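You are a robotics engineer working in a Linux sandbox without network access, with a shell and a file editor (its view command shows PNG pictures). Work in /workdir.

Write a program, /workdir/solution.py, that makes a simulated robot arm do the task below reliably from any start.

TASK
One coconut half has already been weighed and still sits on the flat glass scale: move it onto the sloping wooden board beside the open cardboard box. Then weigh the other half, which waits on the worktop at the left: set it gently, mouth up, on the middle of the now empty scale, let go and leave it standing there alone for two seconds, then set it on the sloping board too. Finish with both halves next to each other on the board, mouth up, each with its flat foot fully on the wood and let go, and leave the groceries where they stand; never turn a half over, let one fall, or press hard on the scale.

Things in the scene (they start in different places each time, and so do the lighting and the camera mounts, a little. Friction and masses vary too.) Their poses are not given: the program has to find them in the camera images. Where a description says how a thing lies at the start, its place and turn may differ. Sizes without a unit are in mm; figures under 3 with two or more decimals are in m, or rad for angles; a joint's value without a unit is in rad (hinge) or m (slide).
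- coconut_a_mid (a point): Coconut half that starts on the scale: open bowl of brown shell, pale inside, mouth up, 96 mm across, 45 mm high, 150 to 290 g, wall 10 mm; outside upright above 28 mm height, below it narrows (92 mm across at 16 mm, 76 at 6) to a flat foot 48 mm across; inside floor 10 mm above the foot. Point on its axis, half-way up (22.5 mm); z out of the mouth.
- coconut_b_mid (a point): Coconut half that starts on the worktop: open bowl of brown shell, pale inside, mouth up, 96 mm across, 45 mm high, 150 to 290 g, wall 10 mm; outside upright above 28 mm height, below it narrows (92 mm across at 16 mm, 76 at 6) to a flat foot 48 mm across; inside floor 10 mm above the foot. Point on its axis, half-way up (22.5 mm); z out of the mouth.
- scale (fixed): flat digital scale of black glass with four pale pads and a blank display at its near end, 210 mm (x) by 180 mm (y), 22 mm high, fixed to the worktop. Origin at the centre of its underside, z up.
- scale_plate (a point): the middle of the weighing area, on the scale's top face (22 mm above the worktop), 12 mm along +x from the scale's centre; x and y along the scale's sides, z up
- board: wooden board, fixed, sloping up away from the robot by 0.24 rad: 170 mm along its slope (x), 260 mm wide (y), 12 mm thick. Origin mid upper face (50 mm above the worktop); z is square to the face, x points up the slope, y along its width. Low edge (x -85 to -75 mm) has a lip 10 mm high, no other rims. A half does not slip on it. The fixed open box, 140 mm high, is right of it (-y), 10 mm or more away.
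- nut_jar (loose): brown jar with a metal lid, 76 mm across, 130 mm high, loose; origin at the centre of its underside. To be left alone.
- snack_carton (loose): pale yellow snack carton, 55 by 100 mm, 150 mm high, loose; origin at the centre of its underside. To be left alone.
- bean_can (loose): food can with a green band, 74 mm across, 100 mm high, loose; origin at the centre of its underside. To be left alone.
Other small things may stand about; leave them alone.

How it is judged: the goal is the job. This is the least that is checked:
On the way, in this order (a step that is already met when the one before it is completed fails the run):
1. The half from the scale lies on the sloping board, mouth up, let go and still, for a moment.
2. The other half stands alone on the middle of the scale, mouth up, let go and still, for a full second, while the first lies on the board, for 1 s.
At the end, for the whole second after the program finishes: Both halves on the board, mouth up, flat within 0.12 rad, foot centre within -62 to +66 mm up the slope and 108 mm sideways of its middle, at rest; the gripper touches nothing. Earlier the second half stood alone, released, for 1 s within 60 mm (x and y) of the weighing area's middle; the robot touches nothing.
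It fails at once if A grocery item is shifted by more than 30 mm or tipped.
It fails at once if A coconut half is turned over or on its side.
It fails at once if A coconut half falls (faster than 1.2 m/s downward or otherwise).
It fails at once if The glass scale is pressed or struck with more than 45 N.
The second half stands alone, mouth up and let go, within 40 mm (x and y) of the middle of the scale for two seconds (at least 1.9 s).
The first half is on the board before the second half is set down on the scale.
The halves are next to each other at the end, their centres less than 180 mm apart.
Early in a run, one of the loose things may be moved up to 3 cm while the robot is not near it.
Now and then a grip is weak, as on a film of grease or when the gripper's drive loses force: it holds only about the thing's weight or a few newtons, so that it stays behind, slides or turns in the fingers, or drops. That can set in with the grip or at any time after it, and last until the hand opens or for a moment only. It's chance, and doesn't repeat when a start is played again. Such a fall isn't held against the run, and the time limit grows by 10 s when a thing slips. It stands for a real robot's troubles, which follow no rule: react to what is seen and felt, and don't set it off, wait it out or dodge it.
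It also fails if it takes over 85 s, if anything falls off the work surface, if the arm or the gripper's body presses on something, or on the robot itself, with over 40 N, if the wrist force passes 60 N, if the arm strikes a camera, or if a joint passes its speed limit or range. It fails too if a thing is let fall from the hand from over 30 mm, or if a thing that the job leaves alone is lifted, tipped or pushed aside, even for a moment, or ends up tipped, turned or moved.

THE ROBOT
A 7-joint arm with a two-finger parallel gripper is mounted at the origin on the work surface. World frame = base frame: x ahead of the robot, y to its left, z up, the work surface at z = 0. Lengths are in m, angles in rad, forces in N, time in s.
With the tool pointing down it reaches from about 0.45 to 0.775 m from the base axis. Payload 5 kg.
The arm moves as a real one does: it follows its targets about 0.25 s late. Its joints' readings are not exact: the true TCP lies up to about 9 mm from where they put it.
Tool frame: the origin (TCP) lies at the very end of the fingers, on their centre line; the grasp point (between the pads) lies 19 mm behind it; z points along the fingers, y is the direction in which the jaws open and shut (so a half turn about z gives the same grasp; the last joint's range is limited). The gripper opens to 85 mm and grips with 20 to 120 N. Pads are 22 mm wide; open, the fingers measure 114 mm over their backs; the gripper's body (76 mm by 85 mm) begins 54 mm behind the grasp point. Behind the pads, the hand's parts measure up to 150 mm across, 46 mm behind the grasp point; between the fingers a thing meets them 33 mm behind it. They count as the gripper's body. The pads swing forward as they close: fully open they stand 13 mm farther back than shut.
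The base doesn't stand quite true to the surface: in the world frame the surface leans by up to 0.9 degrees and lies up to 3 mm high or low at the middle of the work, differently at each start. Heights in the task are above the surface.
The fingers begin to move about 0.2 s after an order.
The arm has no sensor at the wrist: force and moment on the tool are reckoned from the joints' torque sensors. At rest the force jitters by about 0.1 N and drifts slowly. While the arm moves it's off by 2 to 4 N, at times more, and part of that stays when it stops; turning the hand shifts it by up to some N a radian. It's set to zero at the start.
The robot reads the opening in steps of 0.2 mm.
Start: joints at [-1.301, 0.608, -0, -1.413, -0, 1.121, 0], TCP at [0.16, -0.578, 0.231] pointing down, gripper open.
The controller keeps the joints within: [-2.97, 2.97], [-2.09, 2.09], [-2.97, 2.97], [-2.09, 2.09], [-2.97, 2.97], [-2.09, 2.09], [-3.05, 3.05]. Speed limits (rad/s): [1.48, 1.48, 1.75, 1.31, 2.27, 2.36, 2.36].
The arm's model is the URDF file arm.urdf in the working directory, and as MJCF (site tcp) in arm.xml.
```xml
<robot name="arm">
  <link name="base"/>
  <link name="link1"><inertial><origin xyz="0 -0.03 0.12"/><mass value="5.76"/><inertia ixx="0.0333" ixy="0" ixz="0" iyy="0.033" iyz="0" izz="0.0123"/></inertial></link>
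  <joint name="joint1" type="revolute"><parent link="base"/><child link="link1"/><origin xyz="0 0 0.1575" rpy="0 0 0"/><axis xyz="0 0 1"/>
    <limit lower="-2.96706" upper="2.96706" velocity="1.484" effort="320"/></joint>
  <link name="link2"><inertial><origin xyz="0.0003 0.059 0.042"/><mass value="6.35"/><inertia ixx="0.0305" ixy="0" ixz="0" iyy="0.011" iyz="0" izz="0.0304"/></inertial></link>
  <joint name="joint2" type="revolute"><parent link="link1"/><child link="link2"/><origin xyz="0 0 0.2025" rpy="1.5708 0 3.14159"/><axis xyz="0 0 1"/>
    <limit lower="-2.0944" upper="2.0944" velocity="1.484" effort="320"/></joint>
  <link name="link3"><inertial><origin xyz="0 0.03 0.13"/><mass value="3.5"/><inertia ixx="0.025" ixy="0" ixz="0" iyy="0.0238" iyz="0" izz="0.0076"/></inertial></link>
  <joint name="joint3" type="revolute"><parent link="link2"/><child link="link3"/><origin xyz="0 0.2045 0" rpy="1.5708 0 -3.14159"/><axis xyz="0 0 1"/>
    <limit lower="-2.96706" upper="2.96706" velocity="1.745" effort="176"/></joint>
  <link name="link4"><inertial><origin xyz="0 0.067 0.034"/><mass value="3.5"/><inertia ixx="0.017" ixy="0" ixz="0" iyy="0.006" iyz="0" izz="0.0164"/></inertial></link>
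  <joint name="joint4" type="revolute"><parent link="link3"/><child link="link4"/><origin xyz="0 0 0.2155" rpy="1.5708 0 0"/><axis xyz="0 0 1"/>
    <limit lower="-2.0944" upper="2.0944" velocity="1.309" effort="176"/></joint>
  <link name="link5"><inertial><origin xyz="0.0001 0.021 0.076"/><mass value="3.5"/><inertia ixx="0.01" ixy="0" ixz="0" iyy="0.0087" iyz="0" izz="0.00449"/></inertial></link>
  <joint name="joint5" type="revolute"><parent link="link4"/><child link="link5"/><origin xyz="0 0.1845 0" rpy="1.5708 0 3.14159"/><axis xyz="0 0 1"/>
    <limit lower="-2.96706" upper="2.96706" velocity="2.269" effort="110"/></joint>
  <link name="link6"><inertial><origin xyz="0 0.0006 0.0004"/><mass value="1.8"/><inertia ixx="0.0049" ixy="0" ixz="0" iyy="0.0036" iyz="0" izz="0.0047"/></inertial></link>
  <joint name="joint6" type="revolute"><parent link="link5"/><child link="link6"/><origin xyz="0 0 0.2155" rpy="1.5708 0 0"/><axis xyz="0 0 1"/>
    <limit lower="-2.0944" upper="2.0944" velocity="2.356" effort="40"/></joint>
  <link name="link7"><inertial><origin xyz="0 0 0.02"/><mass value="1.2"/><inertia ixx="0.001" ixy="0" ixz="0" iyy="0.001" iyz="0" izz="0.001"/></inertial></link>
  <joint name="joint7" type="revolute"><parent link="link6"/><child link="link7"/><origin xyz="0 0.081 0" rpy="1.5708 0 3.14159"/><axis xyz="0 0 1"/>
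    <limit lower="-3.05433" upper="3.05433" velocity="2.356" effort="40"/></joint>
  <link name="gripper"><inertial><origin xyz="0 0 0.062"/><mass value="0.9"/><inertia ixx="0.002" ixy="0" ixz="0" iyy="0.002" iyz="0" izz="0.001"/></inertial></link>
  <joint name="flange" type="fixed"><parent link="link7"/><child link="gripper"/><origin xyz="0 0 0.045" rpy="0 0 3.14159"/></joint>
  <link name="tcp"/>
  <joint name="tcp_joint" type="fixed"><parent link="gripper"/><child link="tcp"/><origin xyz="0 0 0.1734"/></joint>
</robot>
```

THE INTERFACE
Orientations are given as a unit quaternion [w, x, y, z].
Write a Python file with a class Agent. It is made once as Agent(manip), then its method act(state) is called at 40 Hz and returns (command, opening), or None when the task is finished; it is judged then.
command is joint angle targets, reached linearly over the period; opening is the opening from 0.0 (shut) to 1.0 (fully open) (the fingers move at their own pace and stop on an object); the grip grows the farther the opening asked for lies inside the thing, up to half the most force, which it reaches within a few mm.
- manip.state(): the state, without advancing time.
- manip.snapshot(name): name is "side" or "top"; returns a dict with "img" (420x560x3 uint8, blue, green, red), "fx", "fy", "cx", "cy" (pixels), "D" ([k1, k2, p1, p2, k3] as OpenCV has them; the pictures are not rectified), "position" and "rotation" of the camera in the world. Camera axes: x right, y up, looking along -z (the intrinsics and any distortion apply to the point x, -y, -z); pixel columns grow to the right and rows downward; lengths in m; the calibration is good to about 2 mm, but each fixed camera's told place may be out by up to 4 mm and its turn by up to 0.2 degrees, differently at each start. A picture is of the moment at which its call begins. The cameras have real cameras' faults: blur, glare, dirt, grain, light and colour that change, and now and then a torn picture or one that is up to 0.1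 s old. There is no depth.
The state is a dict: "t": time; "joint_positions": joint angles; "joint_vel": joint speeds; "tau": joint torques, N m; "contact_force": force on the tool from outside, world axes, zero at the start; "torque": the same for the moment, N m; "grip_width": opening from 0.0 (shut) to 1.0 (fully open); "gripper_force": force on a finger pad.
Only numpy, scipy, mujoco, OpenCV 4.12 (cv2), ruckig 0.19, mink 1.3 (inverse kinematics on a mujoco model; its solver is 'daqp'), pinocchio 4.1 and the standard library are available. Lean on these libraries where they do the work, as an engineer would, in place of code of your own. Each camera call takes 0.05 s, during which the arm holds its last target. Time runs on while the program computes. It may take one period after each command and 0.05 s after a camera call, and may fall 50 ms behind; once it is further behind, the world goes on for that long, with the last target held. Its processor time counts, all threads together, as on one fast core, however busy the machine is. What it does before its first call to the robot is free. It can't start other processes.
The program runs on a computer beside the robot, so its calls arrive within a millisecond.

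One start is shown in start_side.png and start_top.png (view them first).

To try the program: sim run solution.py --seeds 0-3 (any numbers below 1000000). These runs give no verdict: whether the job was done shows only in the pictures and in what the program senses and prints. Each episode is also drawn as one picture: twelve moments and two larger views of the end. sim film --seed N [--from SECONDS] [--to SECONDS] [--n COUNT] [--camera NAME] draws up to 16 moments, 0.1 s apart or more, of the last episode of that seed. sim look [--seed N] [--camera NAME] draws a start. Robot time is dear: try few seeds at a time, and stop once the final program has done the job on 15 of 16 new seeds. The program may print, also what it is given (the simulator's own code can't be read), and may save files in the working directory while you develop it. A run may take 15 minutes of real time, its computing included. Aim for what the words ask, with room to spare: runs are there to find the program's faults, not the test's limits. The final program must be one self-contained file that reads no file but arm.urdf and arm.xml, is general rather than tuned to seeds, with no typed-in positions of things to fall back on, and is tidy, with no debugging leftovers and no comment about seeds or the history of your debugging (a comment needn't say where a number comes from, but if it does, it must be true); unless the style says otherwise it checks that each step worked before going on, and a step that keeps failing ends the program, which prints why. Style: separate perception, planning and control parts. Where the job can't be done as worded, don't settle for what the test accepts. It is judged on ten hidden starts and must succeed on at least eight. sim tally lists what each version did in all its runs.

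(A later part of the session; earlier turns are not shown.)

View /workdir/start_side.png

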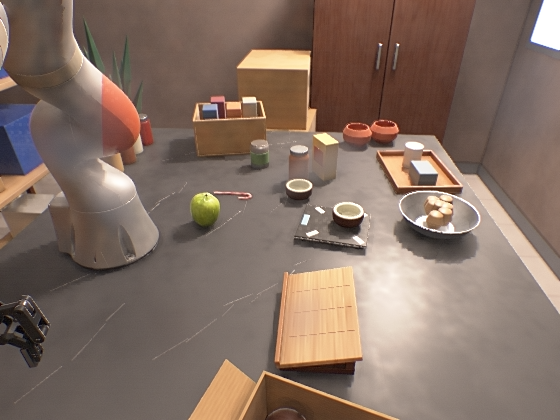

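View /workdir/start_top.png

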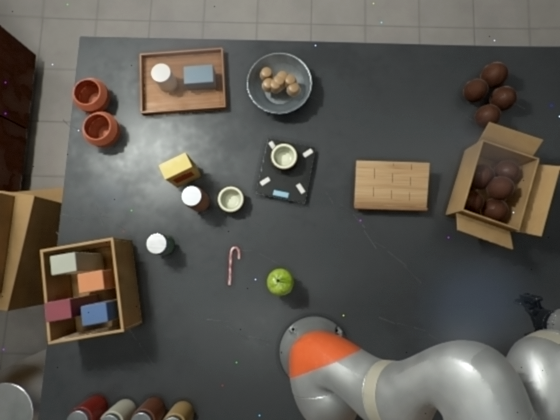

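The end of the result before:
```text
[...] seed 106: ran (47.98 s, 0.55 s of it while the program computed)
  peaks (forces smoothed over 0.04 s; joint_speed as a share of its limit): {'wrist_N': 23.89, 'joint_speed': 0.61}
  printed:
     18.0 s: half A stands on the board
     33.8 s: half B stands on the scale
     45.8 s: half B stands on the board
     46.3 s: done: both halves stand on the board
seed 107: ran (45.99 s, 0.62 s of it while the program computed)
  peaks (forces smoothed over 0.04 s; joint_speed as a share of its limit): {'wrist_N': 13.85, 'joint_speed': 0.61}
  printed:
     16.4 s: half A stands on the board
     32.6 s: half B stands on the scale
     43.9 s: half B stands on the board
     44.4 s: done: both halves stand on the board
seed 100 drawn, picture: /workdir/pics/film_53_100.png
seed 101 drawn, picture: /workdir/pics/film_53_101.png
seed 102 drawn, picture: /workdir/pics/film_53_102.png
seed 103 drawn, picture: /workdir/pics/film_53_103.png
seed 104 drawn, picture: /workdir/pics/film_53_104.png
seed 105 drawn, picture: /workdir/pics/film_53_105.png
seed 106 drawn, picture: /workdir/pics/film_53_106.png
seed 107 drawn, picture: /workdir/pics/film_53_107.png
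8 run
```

```bash
cd /workdir; sim run solution.py --seeds 108-115 | tee /tmp/f2.txt; cat > dev/ends.py <<'E'
import cv2,glob,numpy as np
for g in range(2):
    T=[]
    for s in range(100+8*g,108+8*g):
        im=cv2.imread(sorted(glob.glob(f'pics/film_*_{s}.png'))[-1]); t=cv2.resize(im[675:],None,fx=.8,fy=.8,interpolation=cv2.INTER_AREA); cv2.putText(t,str(s),(5,45),0,.9,(0,0,255),2); T.append(t)
    cv2.imwrite(f'pics/ends{g}.png',np.vstack([np.hstack(T[i:i+2]) for i in range(0,8,2)]))
E
python dev/ends.py
```

View /workdir/pics/ends0.png

View /workdir/pics/ends1.png

```text
seed 108: ran (52.68 s, 0.62 s of it while the program computed)
  peaks (forces smoothed over 0.04 s; joint_speed as a share of its limit): {'wrist_N': 14.74, 'joint_speed': 0.62}
  printed:
     19.4 s: half A stands on the board
     36.1 s: half B stands on the scale
     50.5 s: half B stands on the board
     51.1 s: done: both halves stand on the board
seed 109: ran (48.11 s, 0.63 s of it while the program computed)
  peaks (forces smoothed over 0.04 s; joint_speed as a share of its limit): {'wrist_N': 16.33, 'joint_speed': 0.61}
  printed:
     17.6 s: half A stands on the board
     31.1 s: half B: the grip is not sound (9.7 mm, 14 N)
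     33.8 s: half B stands on the scale
     45.9 s: half B stands on the board
     46.5 s: done: both halves stand on the board
seed 110: ran (50.08 s, 0.63 s of it while the program computed)
  peaks (forces smoothed over 0.04 s; joint_speed as a share of its limit): {'wrist_N': 22.57, 'joint_speed': 0.61}
  printed:
     19.1 s: half A stands on the board
     34.5 s: half B stands on the scale
     47.9 s: half B stands on the board
     48.4 s: done: both halves stand on the board
seed 111: ran (48.63 s, 0.66 s of it while the program computed)
  peaks (forces smoothed over 0.04 s; joint_speed as a share of its limit): {'wrist_N': 16.34, 'joint_speed': 0.61}
  printed:
     18.0 s: half A stands on the board
     33.9 s: half B stands on the scale
     46.5 s: half B stands on the board
     47.0 s: done: both halves stand on the board
seed 112: ran (47.79 s, 0.62 s of it while the program computed)
  peaks (forces smoothed over 0.04 s; joint_speed as a share of its limit): {'wrist_N': 18.93, 'joint_speed': 0.59}
  printed:
     17.4 s: half A stands on the board
     34.5 s: half B stands on the scale
     45.6 s: half B stands on the board
     46.2 s: done: both halves stand on the board
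seed 113: ran (58.49 s, 0.62 s of it while the program computed)
  peaks (forces smoothed over 0.04 s; joint_speed as a share of its limit): {'wrist_N': 17.93, 'joint_speed': 0.6}
  printed:
     17.4 s: half A stands on the board
     33.8 s: half B stands on the scale
     42.1 s: half B: the grip is not sound (9.7 mm, 16 N)
     56.4 s: half B stands on the board
     56.9 s: done: both halves stand on the board
seed 114: ran (49.14 s, 0.59 s of it while the program computed)
  peaks (forces smoothed over 0.04 s; joint_speed as a share of its limit): {'wrist_N': 13.83, 'joint_speed': 0.61}
  printed:
     18.3 s: half A stands on the board
     34.8 s: half B stands on the scale
     47.0 s: half B stands on the board
     47.5 s: done: both halves stand on the board
seed 115: ran (47.06 s, 0.48 s of it while the program computed)
  peaks (forces smoothed over 0.04 s; joint_speed as a share of its limit): {'wrist_N': 22.4, 'joint_speed': 0.61}
  printed:
     17.3 s: half A stands on the board
     33.1 s: half B stands on the scale
     45.0 s: half B stands on the board
     45.5 s: done: both halves stand on the board
seed 108 drawn, picture: /workdir/pics/film_61_108.png
seed 109 drawn, picture: /workdir/pics/film_61_109.png
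seed 110 drawn, picture: /workdir/pics/film_61_110.png
seed 111 drawn, picture: /workdir/pics/film_61_111.png
seed 112 drawn, picture: /workdir/pics/film_61_112.png
seed 113 drawn, picture: /workdir/pics/film_61_113.png
seed 114 drawn, picture: /workdir/pics/film_61_114.png
seed 115 drawn, picture: /workdir/pics/film_61_115.png
8 run
```

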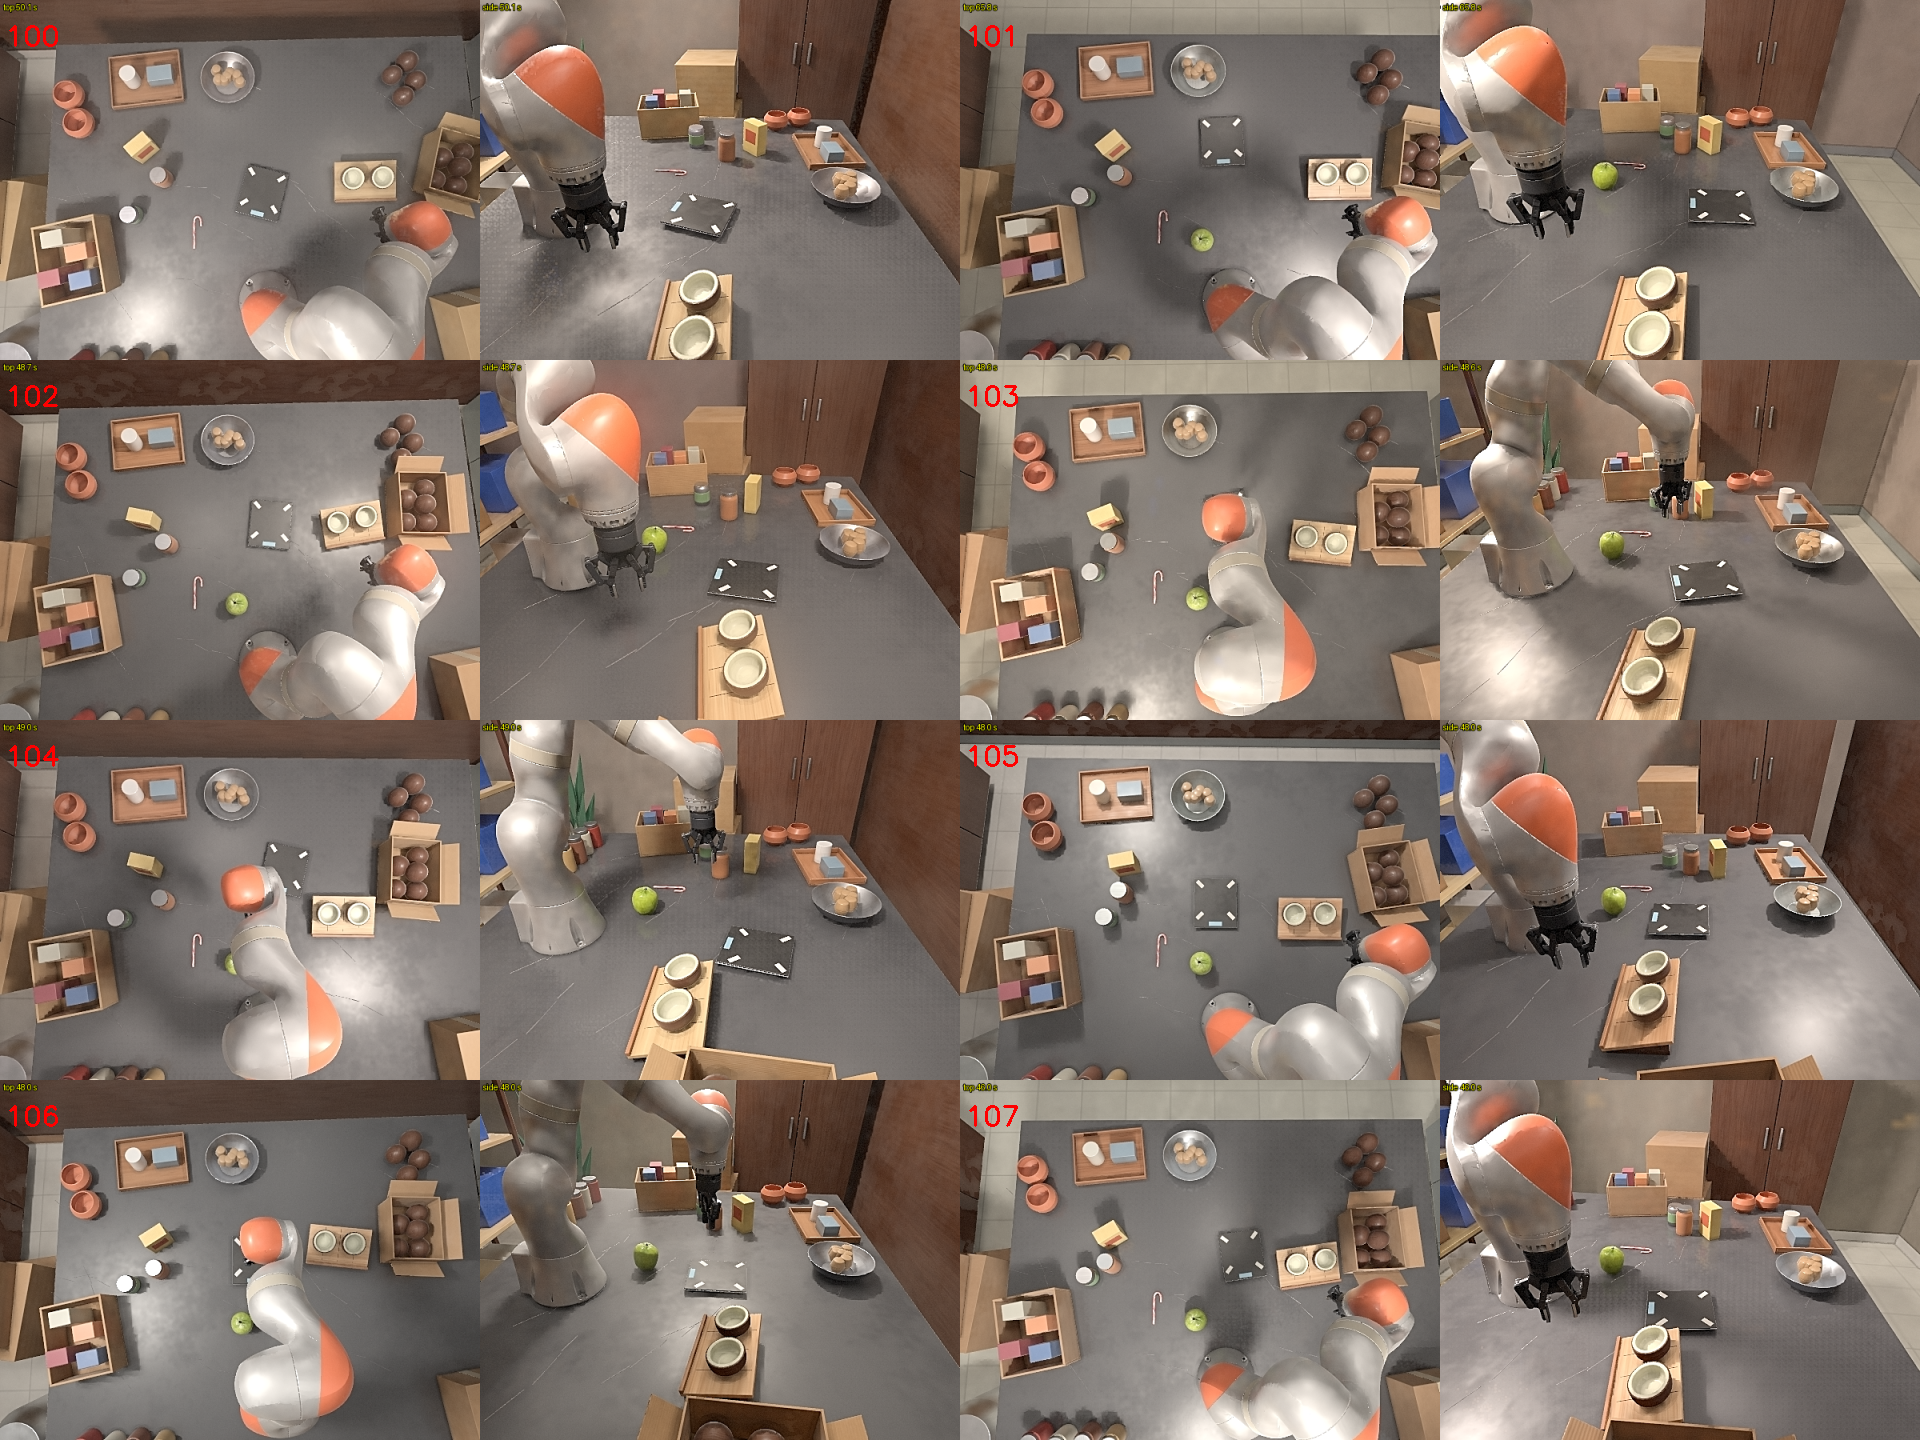

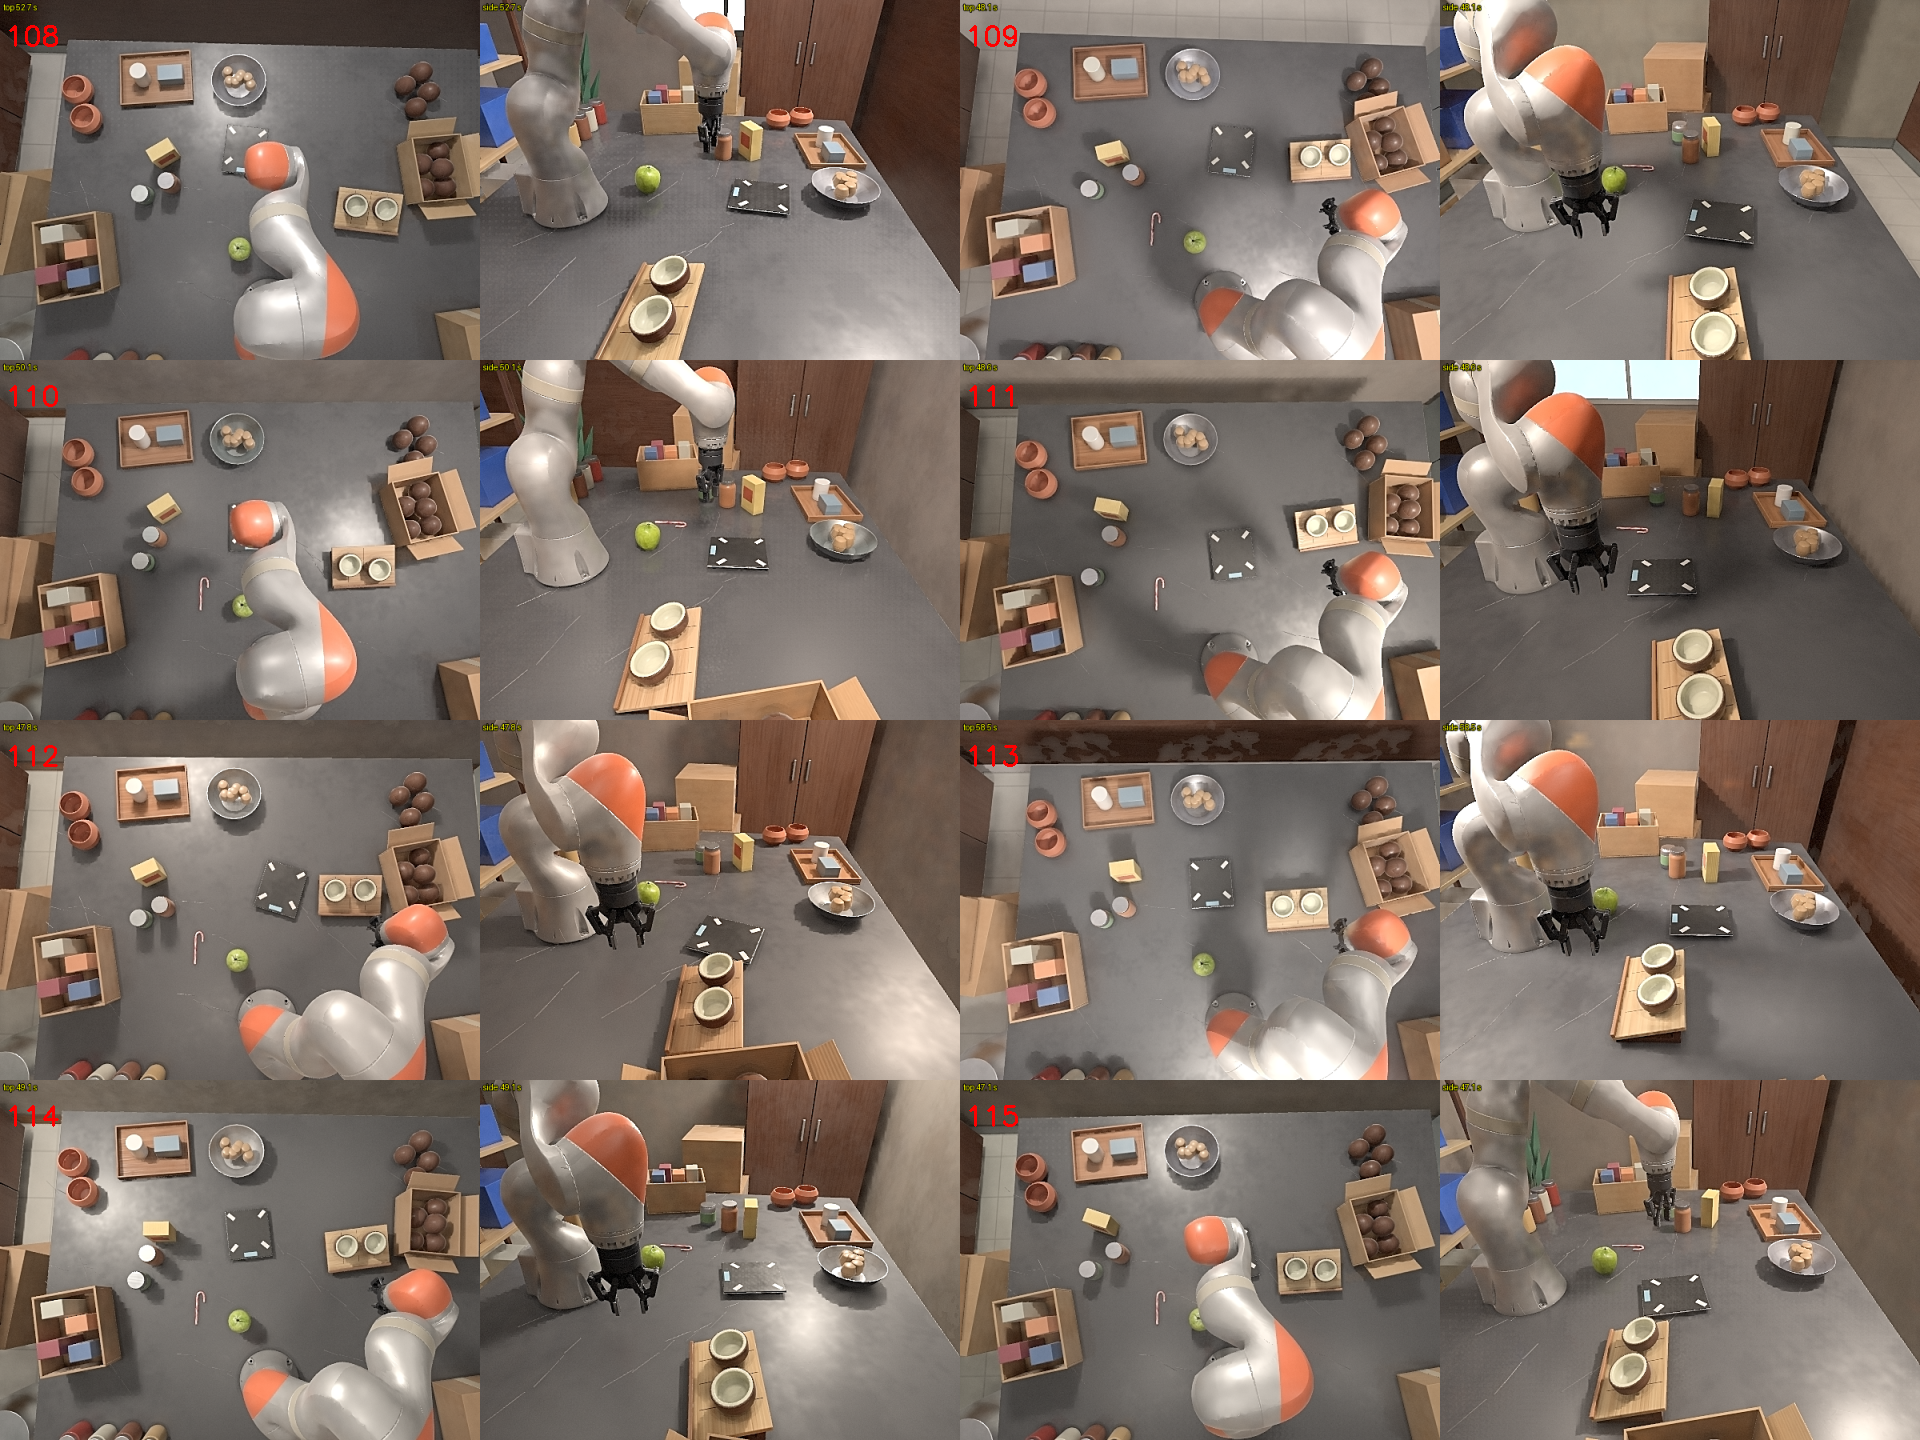

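```bash
cd /workdir; sim film --seed 109 --from 30 --to 37.5 --n 16 --camera side | awk '{print $2}' | xargs -I{} cp {} pics/weigh.png
for s in $(seq 100 115); do f=$(sim film --seed $s --from 12 --to 43 --n 2 --camera top | awk '/picture/{print $2}'); cp $f /tmp/g$s.png; done
python - <<'E'
import cv2,numpy as np
T=[]
for s in range(100,116):
    im=cv2.imread(f'/tmp/g{s}.png'); H=im.shape[0]; w=H*4//3
    a,b=im[:,:w],im[:,w:2*w]; d=np.clip(cv2.absdiff(a,b).astype(int)*3,0,255).astype(np.uint8)
    c=lambda x: cv2.resize(x[int(.25*H):int(.72*H),int(.18*w):int(.48*w)],(220,260))
    T.append(np.hstack([c(a),c(d)]))
print(im.shape); cv2.imwrite('pics/o.png',np.vstack([np.hstack(T[i:i+4]) for i in range(0,16,4)]))
E
sim tally solution.py; rm -f logged.py faulty.py; grep -n -i "seed\|debug" solution.py
```

View /workdir/pics/weigh.png

View /workdir/pics/o.png

```text
(450, 1200, 3)
versions 1-2: 16 runs
version 3, dev/dyn.py: 1 runs, on seeds 0; peak wrist force 62 N, highest fall 0 mm, largest shift of a thing to be left alone 0 mm
version 4, dev/dyn.py: 1 runs, on seeds 0; peak wrist force 38 N, highest fall 0 mm, largest shift of a thing to be left alone 0 mm
version 5, logged.py: 2 runs, on seeds 0-1; peak wrist force 14 N, highest fall 0 mm, largest shift of a thing to be left alone 0 mm
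version 6, logged.py: 2 runs, on seeds 0-1; peak wrist force 16 N, highest fall 0 mm, largest shift of a thing to be left alone 0 mm
version 7, logged.py: 1 runs, on seeds 0; peak wrist force 16 N, highest fall 0 mm, largest shift of a thing to be left alone 0 mm
version 8, logged.py: 4 runs, on seeds 0,2-4; peak wrist force 20 N, highest fall 0 mm, largest shift of a thing to be left alone 0 mm
version 9, logged.py: 4 runs, on seeds 0,7,9,11; peak wrist force 18 N, highest fall 0 mm, largest shift of a thing to be left alone 0 mm
version 10, faulty.py: 4 runs, on seeds 1,3,6,15; peak wrist force 16 N, highest fall 0 mm, largest shift of a thing to be left alone 0 mm
version 11, faulty.py: 4 runs, on seeds 2,5,10,13; peak wrist force 16 N, highest fall 19 mm, largest shift of a thing to be left alone 0 mm
version 12, faulty.py: 3 runs, on seeds 5,10,13; peak wrist force 22 N, highest fall 16 mm, largest shift of a thing to be left alone 0 mm
version 13, faulty.py: 3 runs, on seeds 5,10,13; peak wrist force 18 N, highest fall 16 mm, largest shift of a thing to be left alone 0 mm
version 14, solution.py as it stands: 16 runs, on seeds 100-115; peak wrist force 24 N, highest fall 0 mm, largest shift of a thing to be left alone 0 mm
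```

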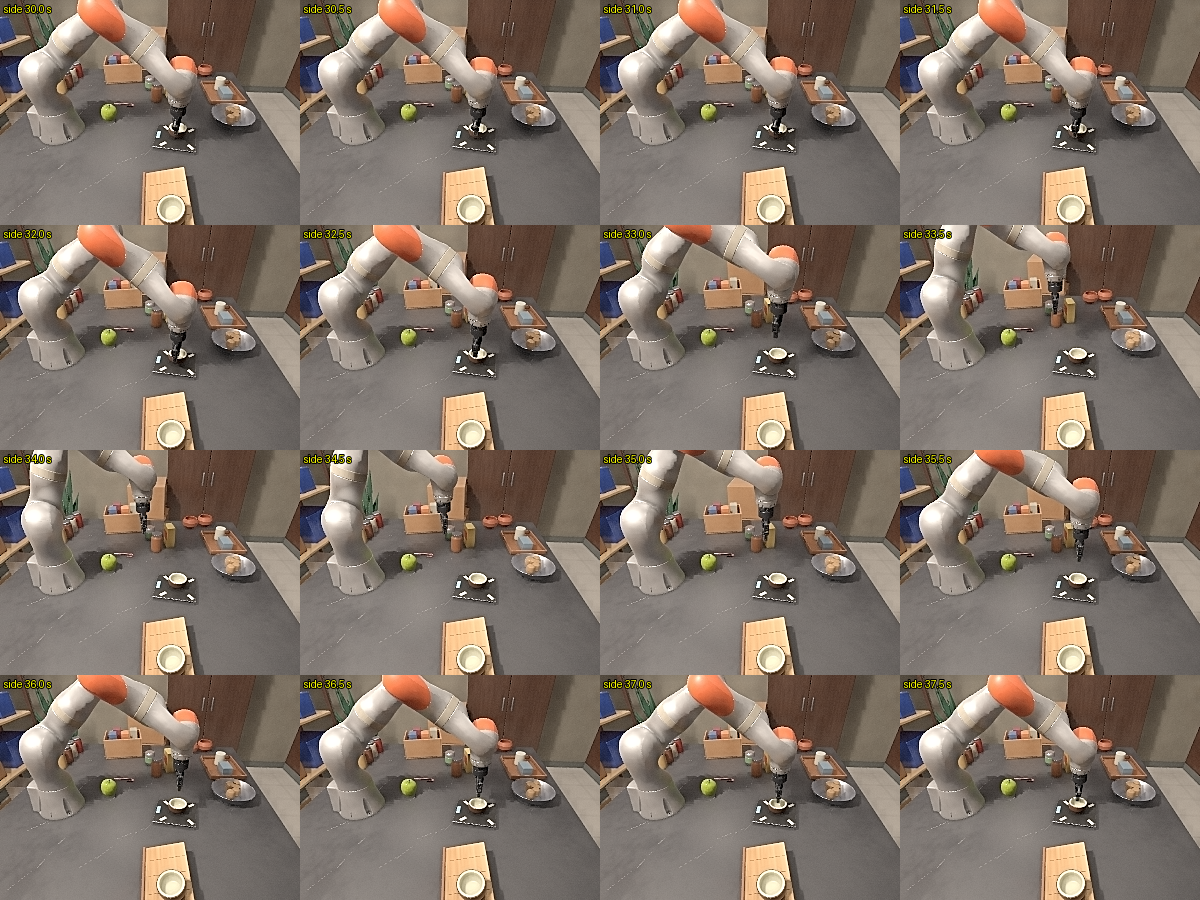

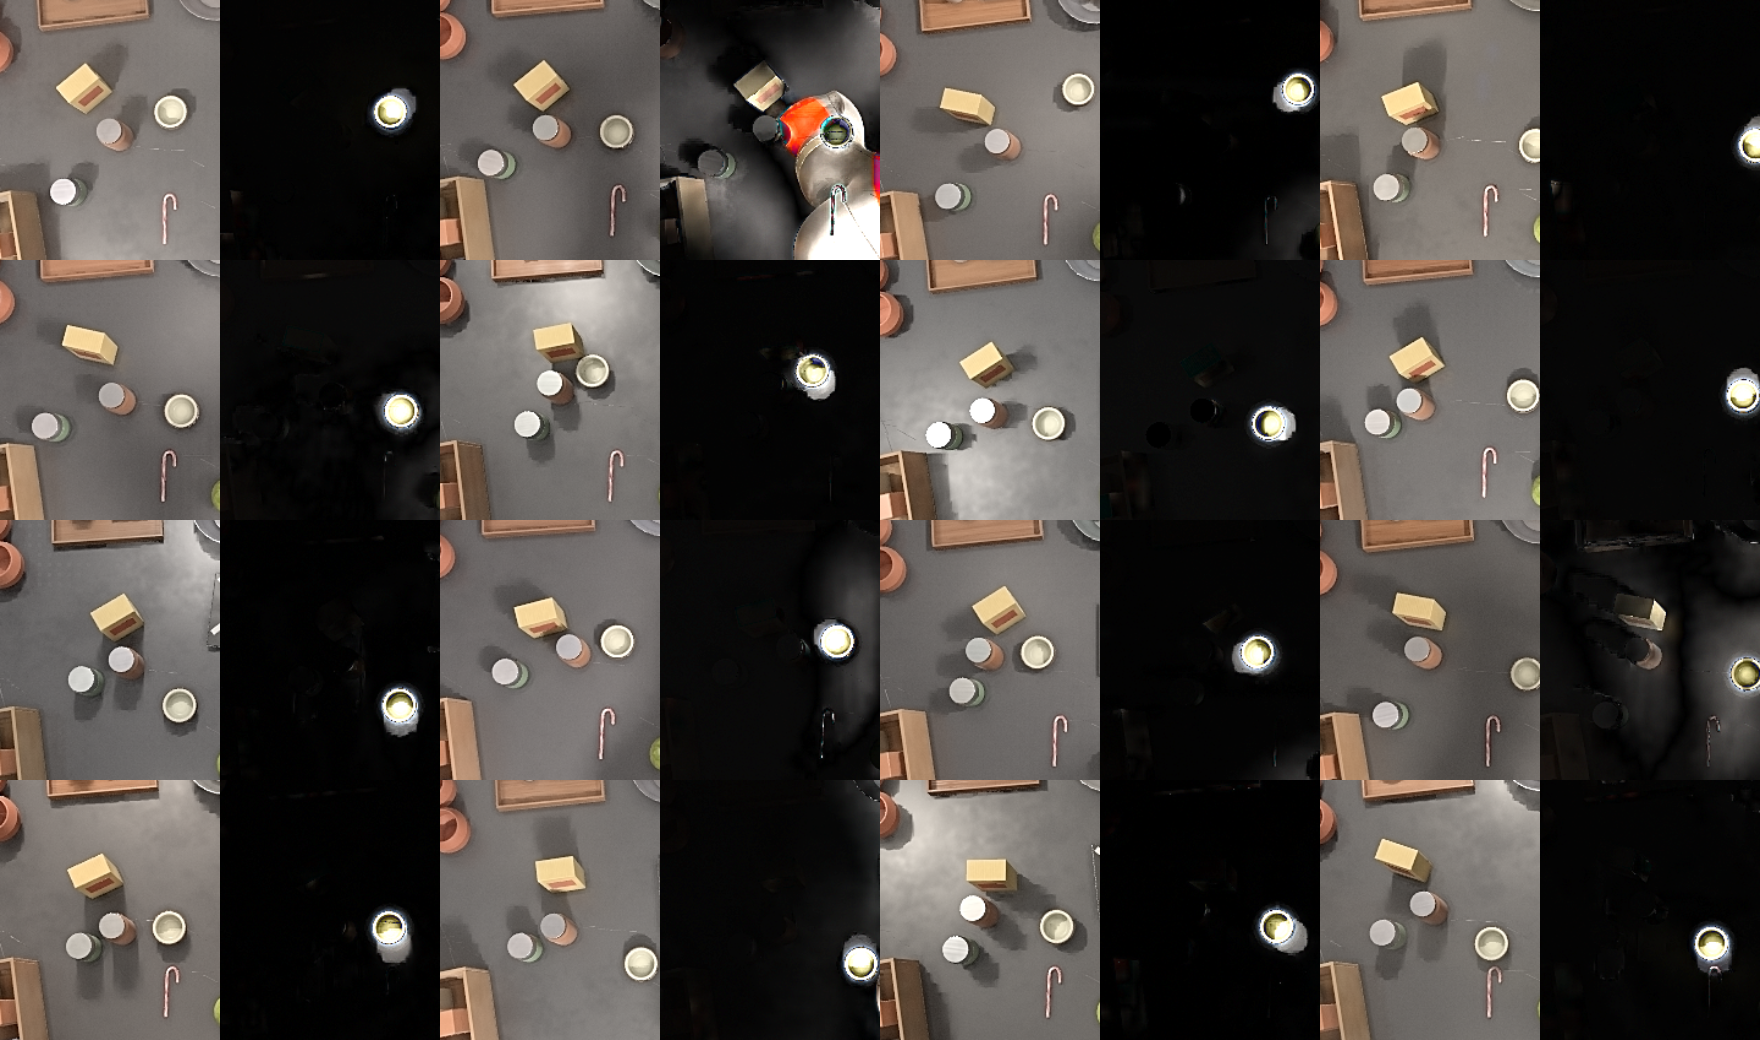

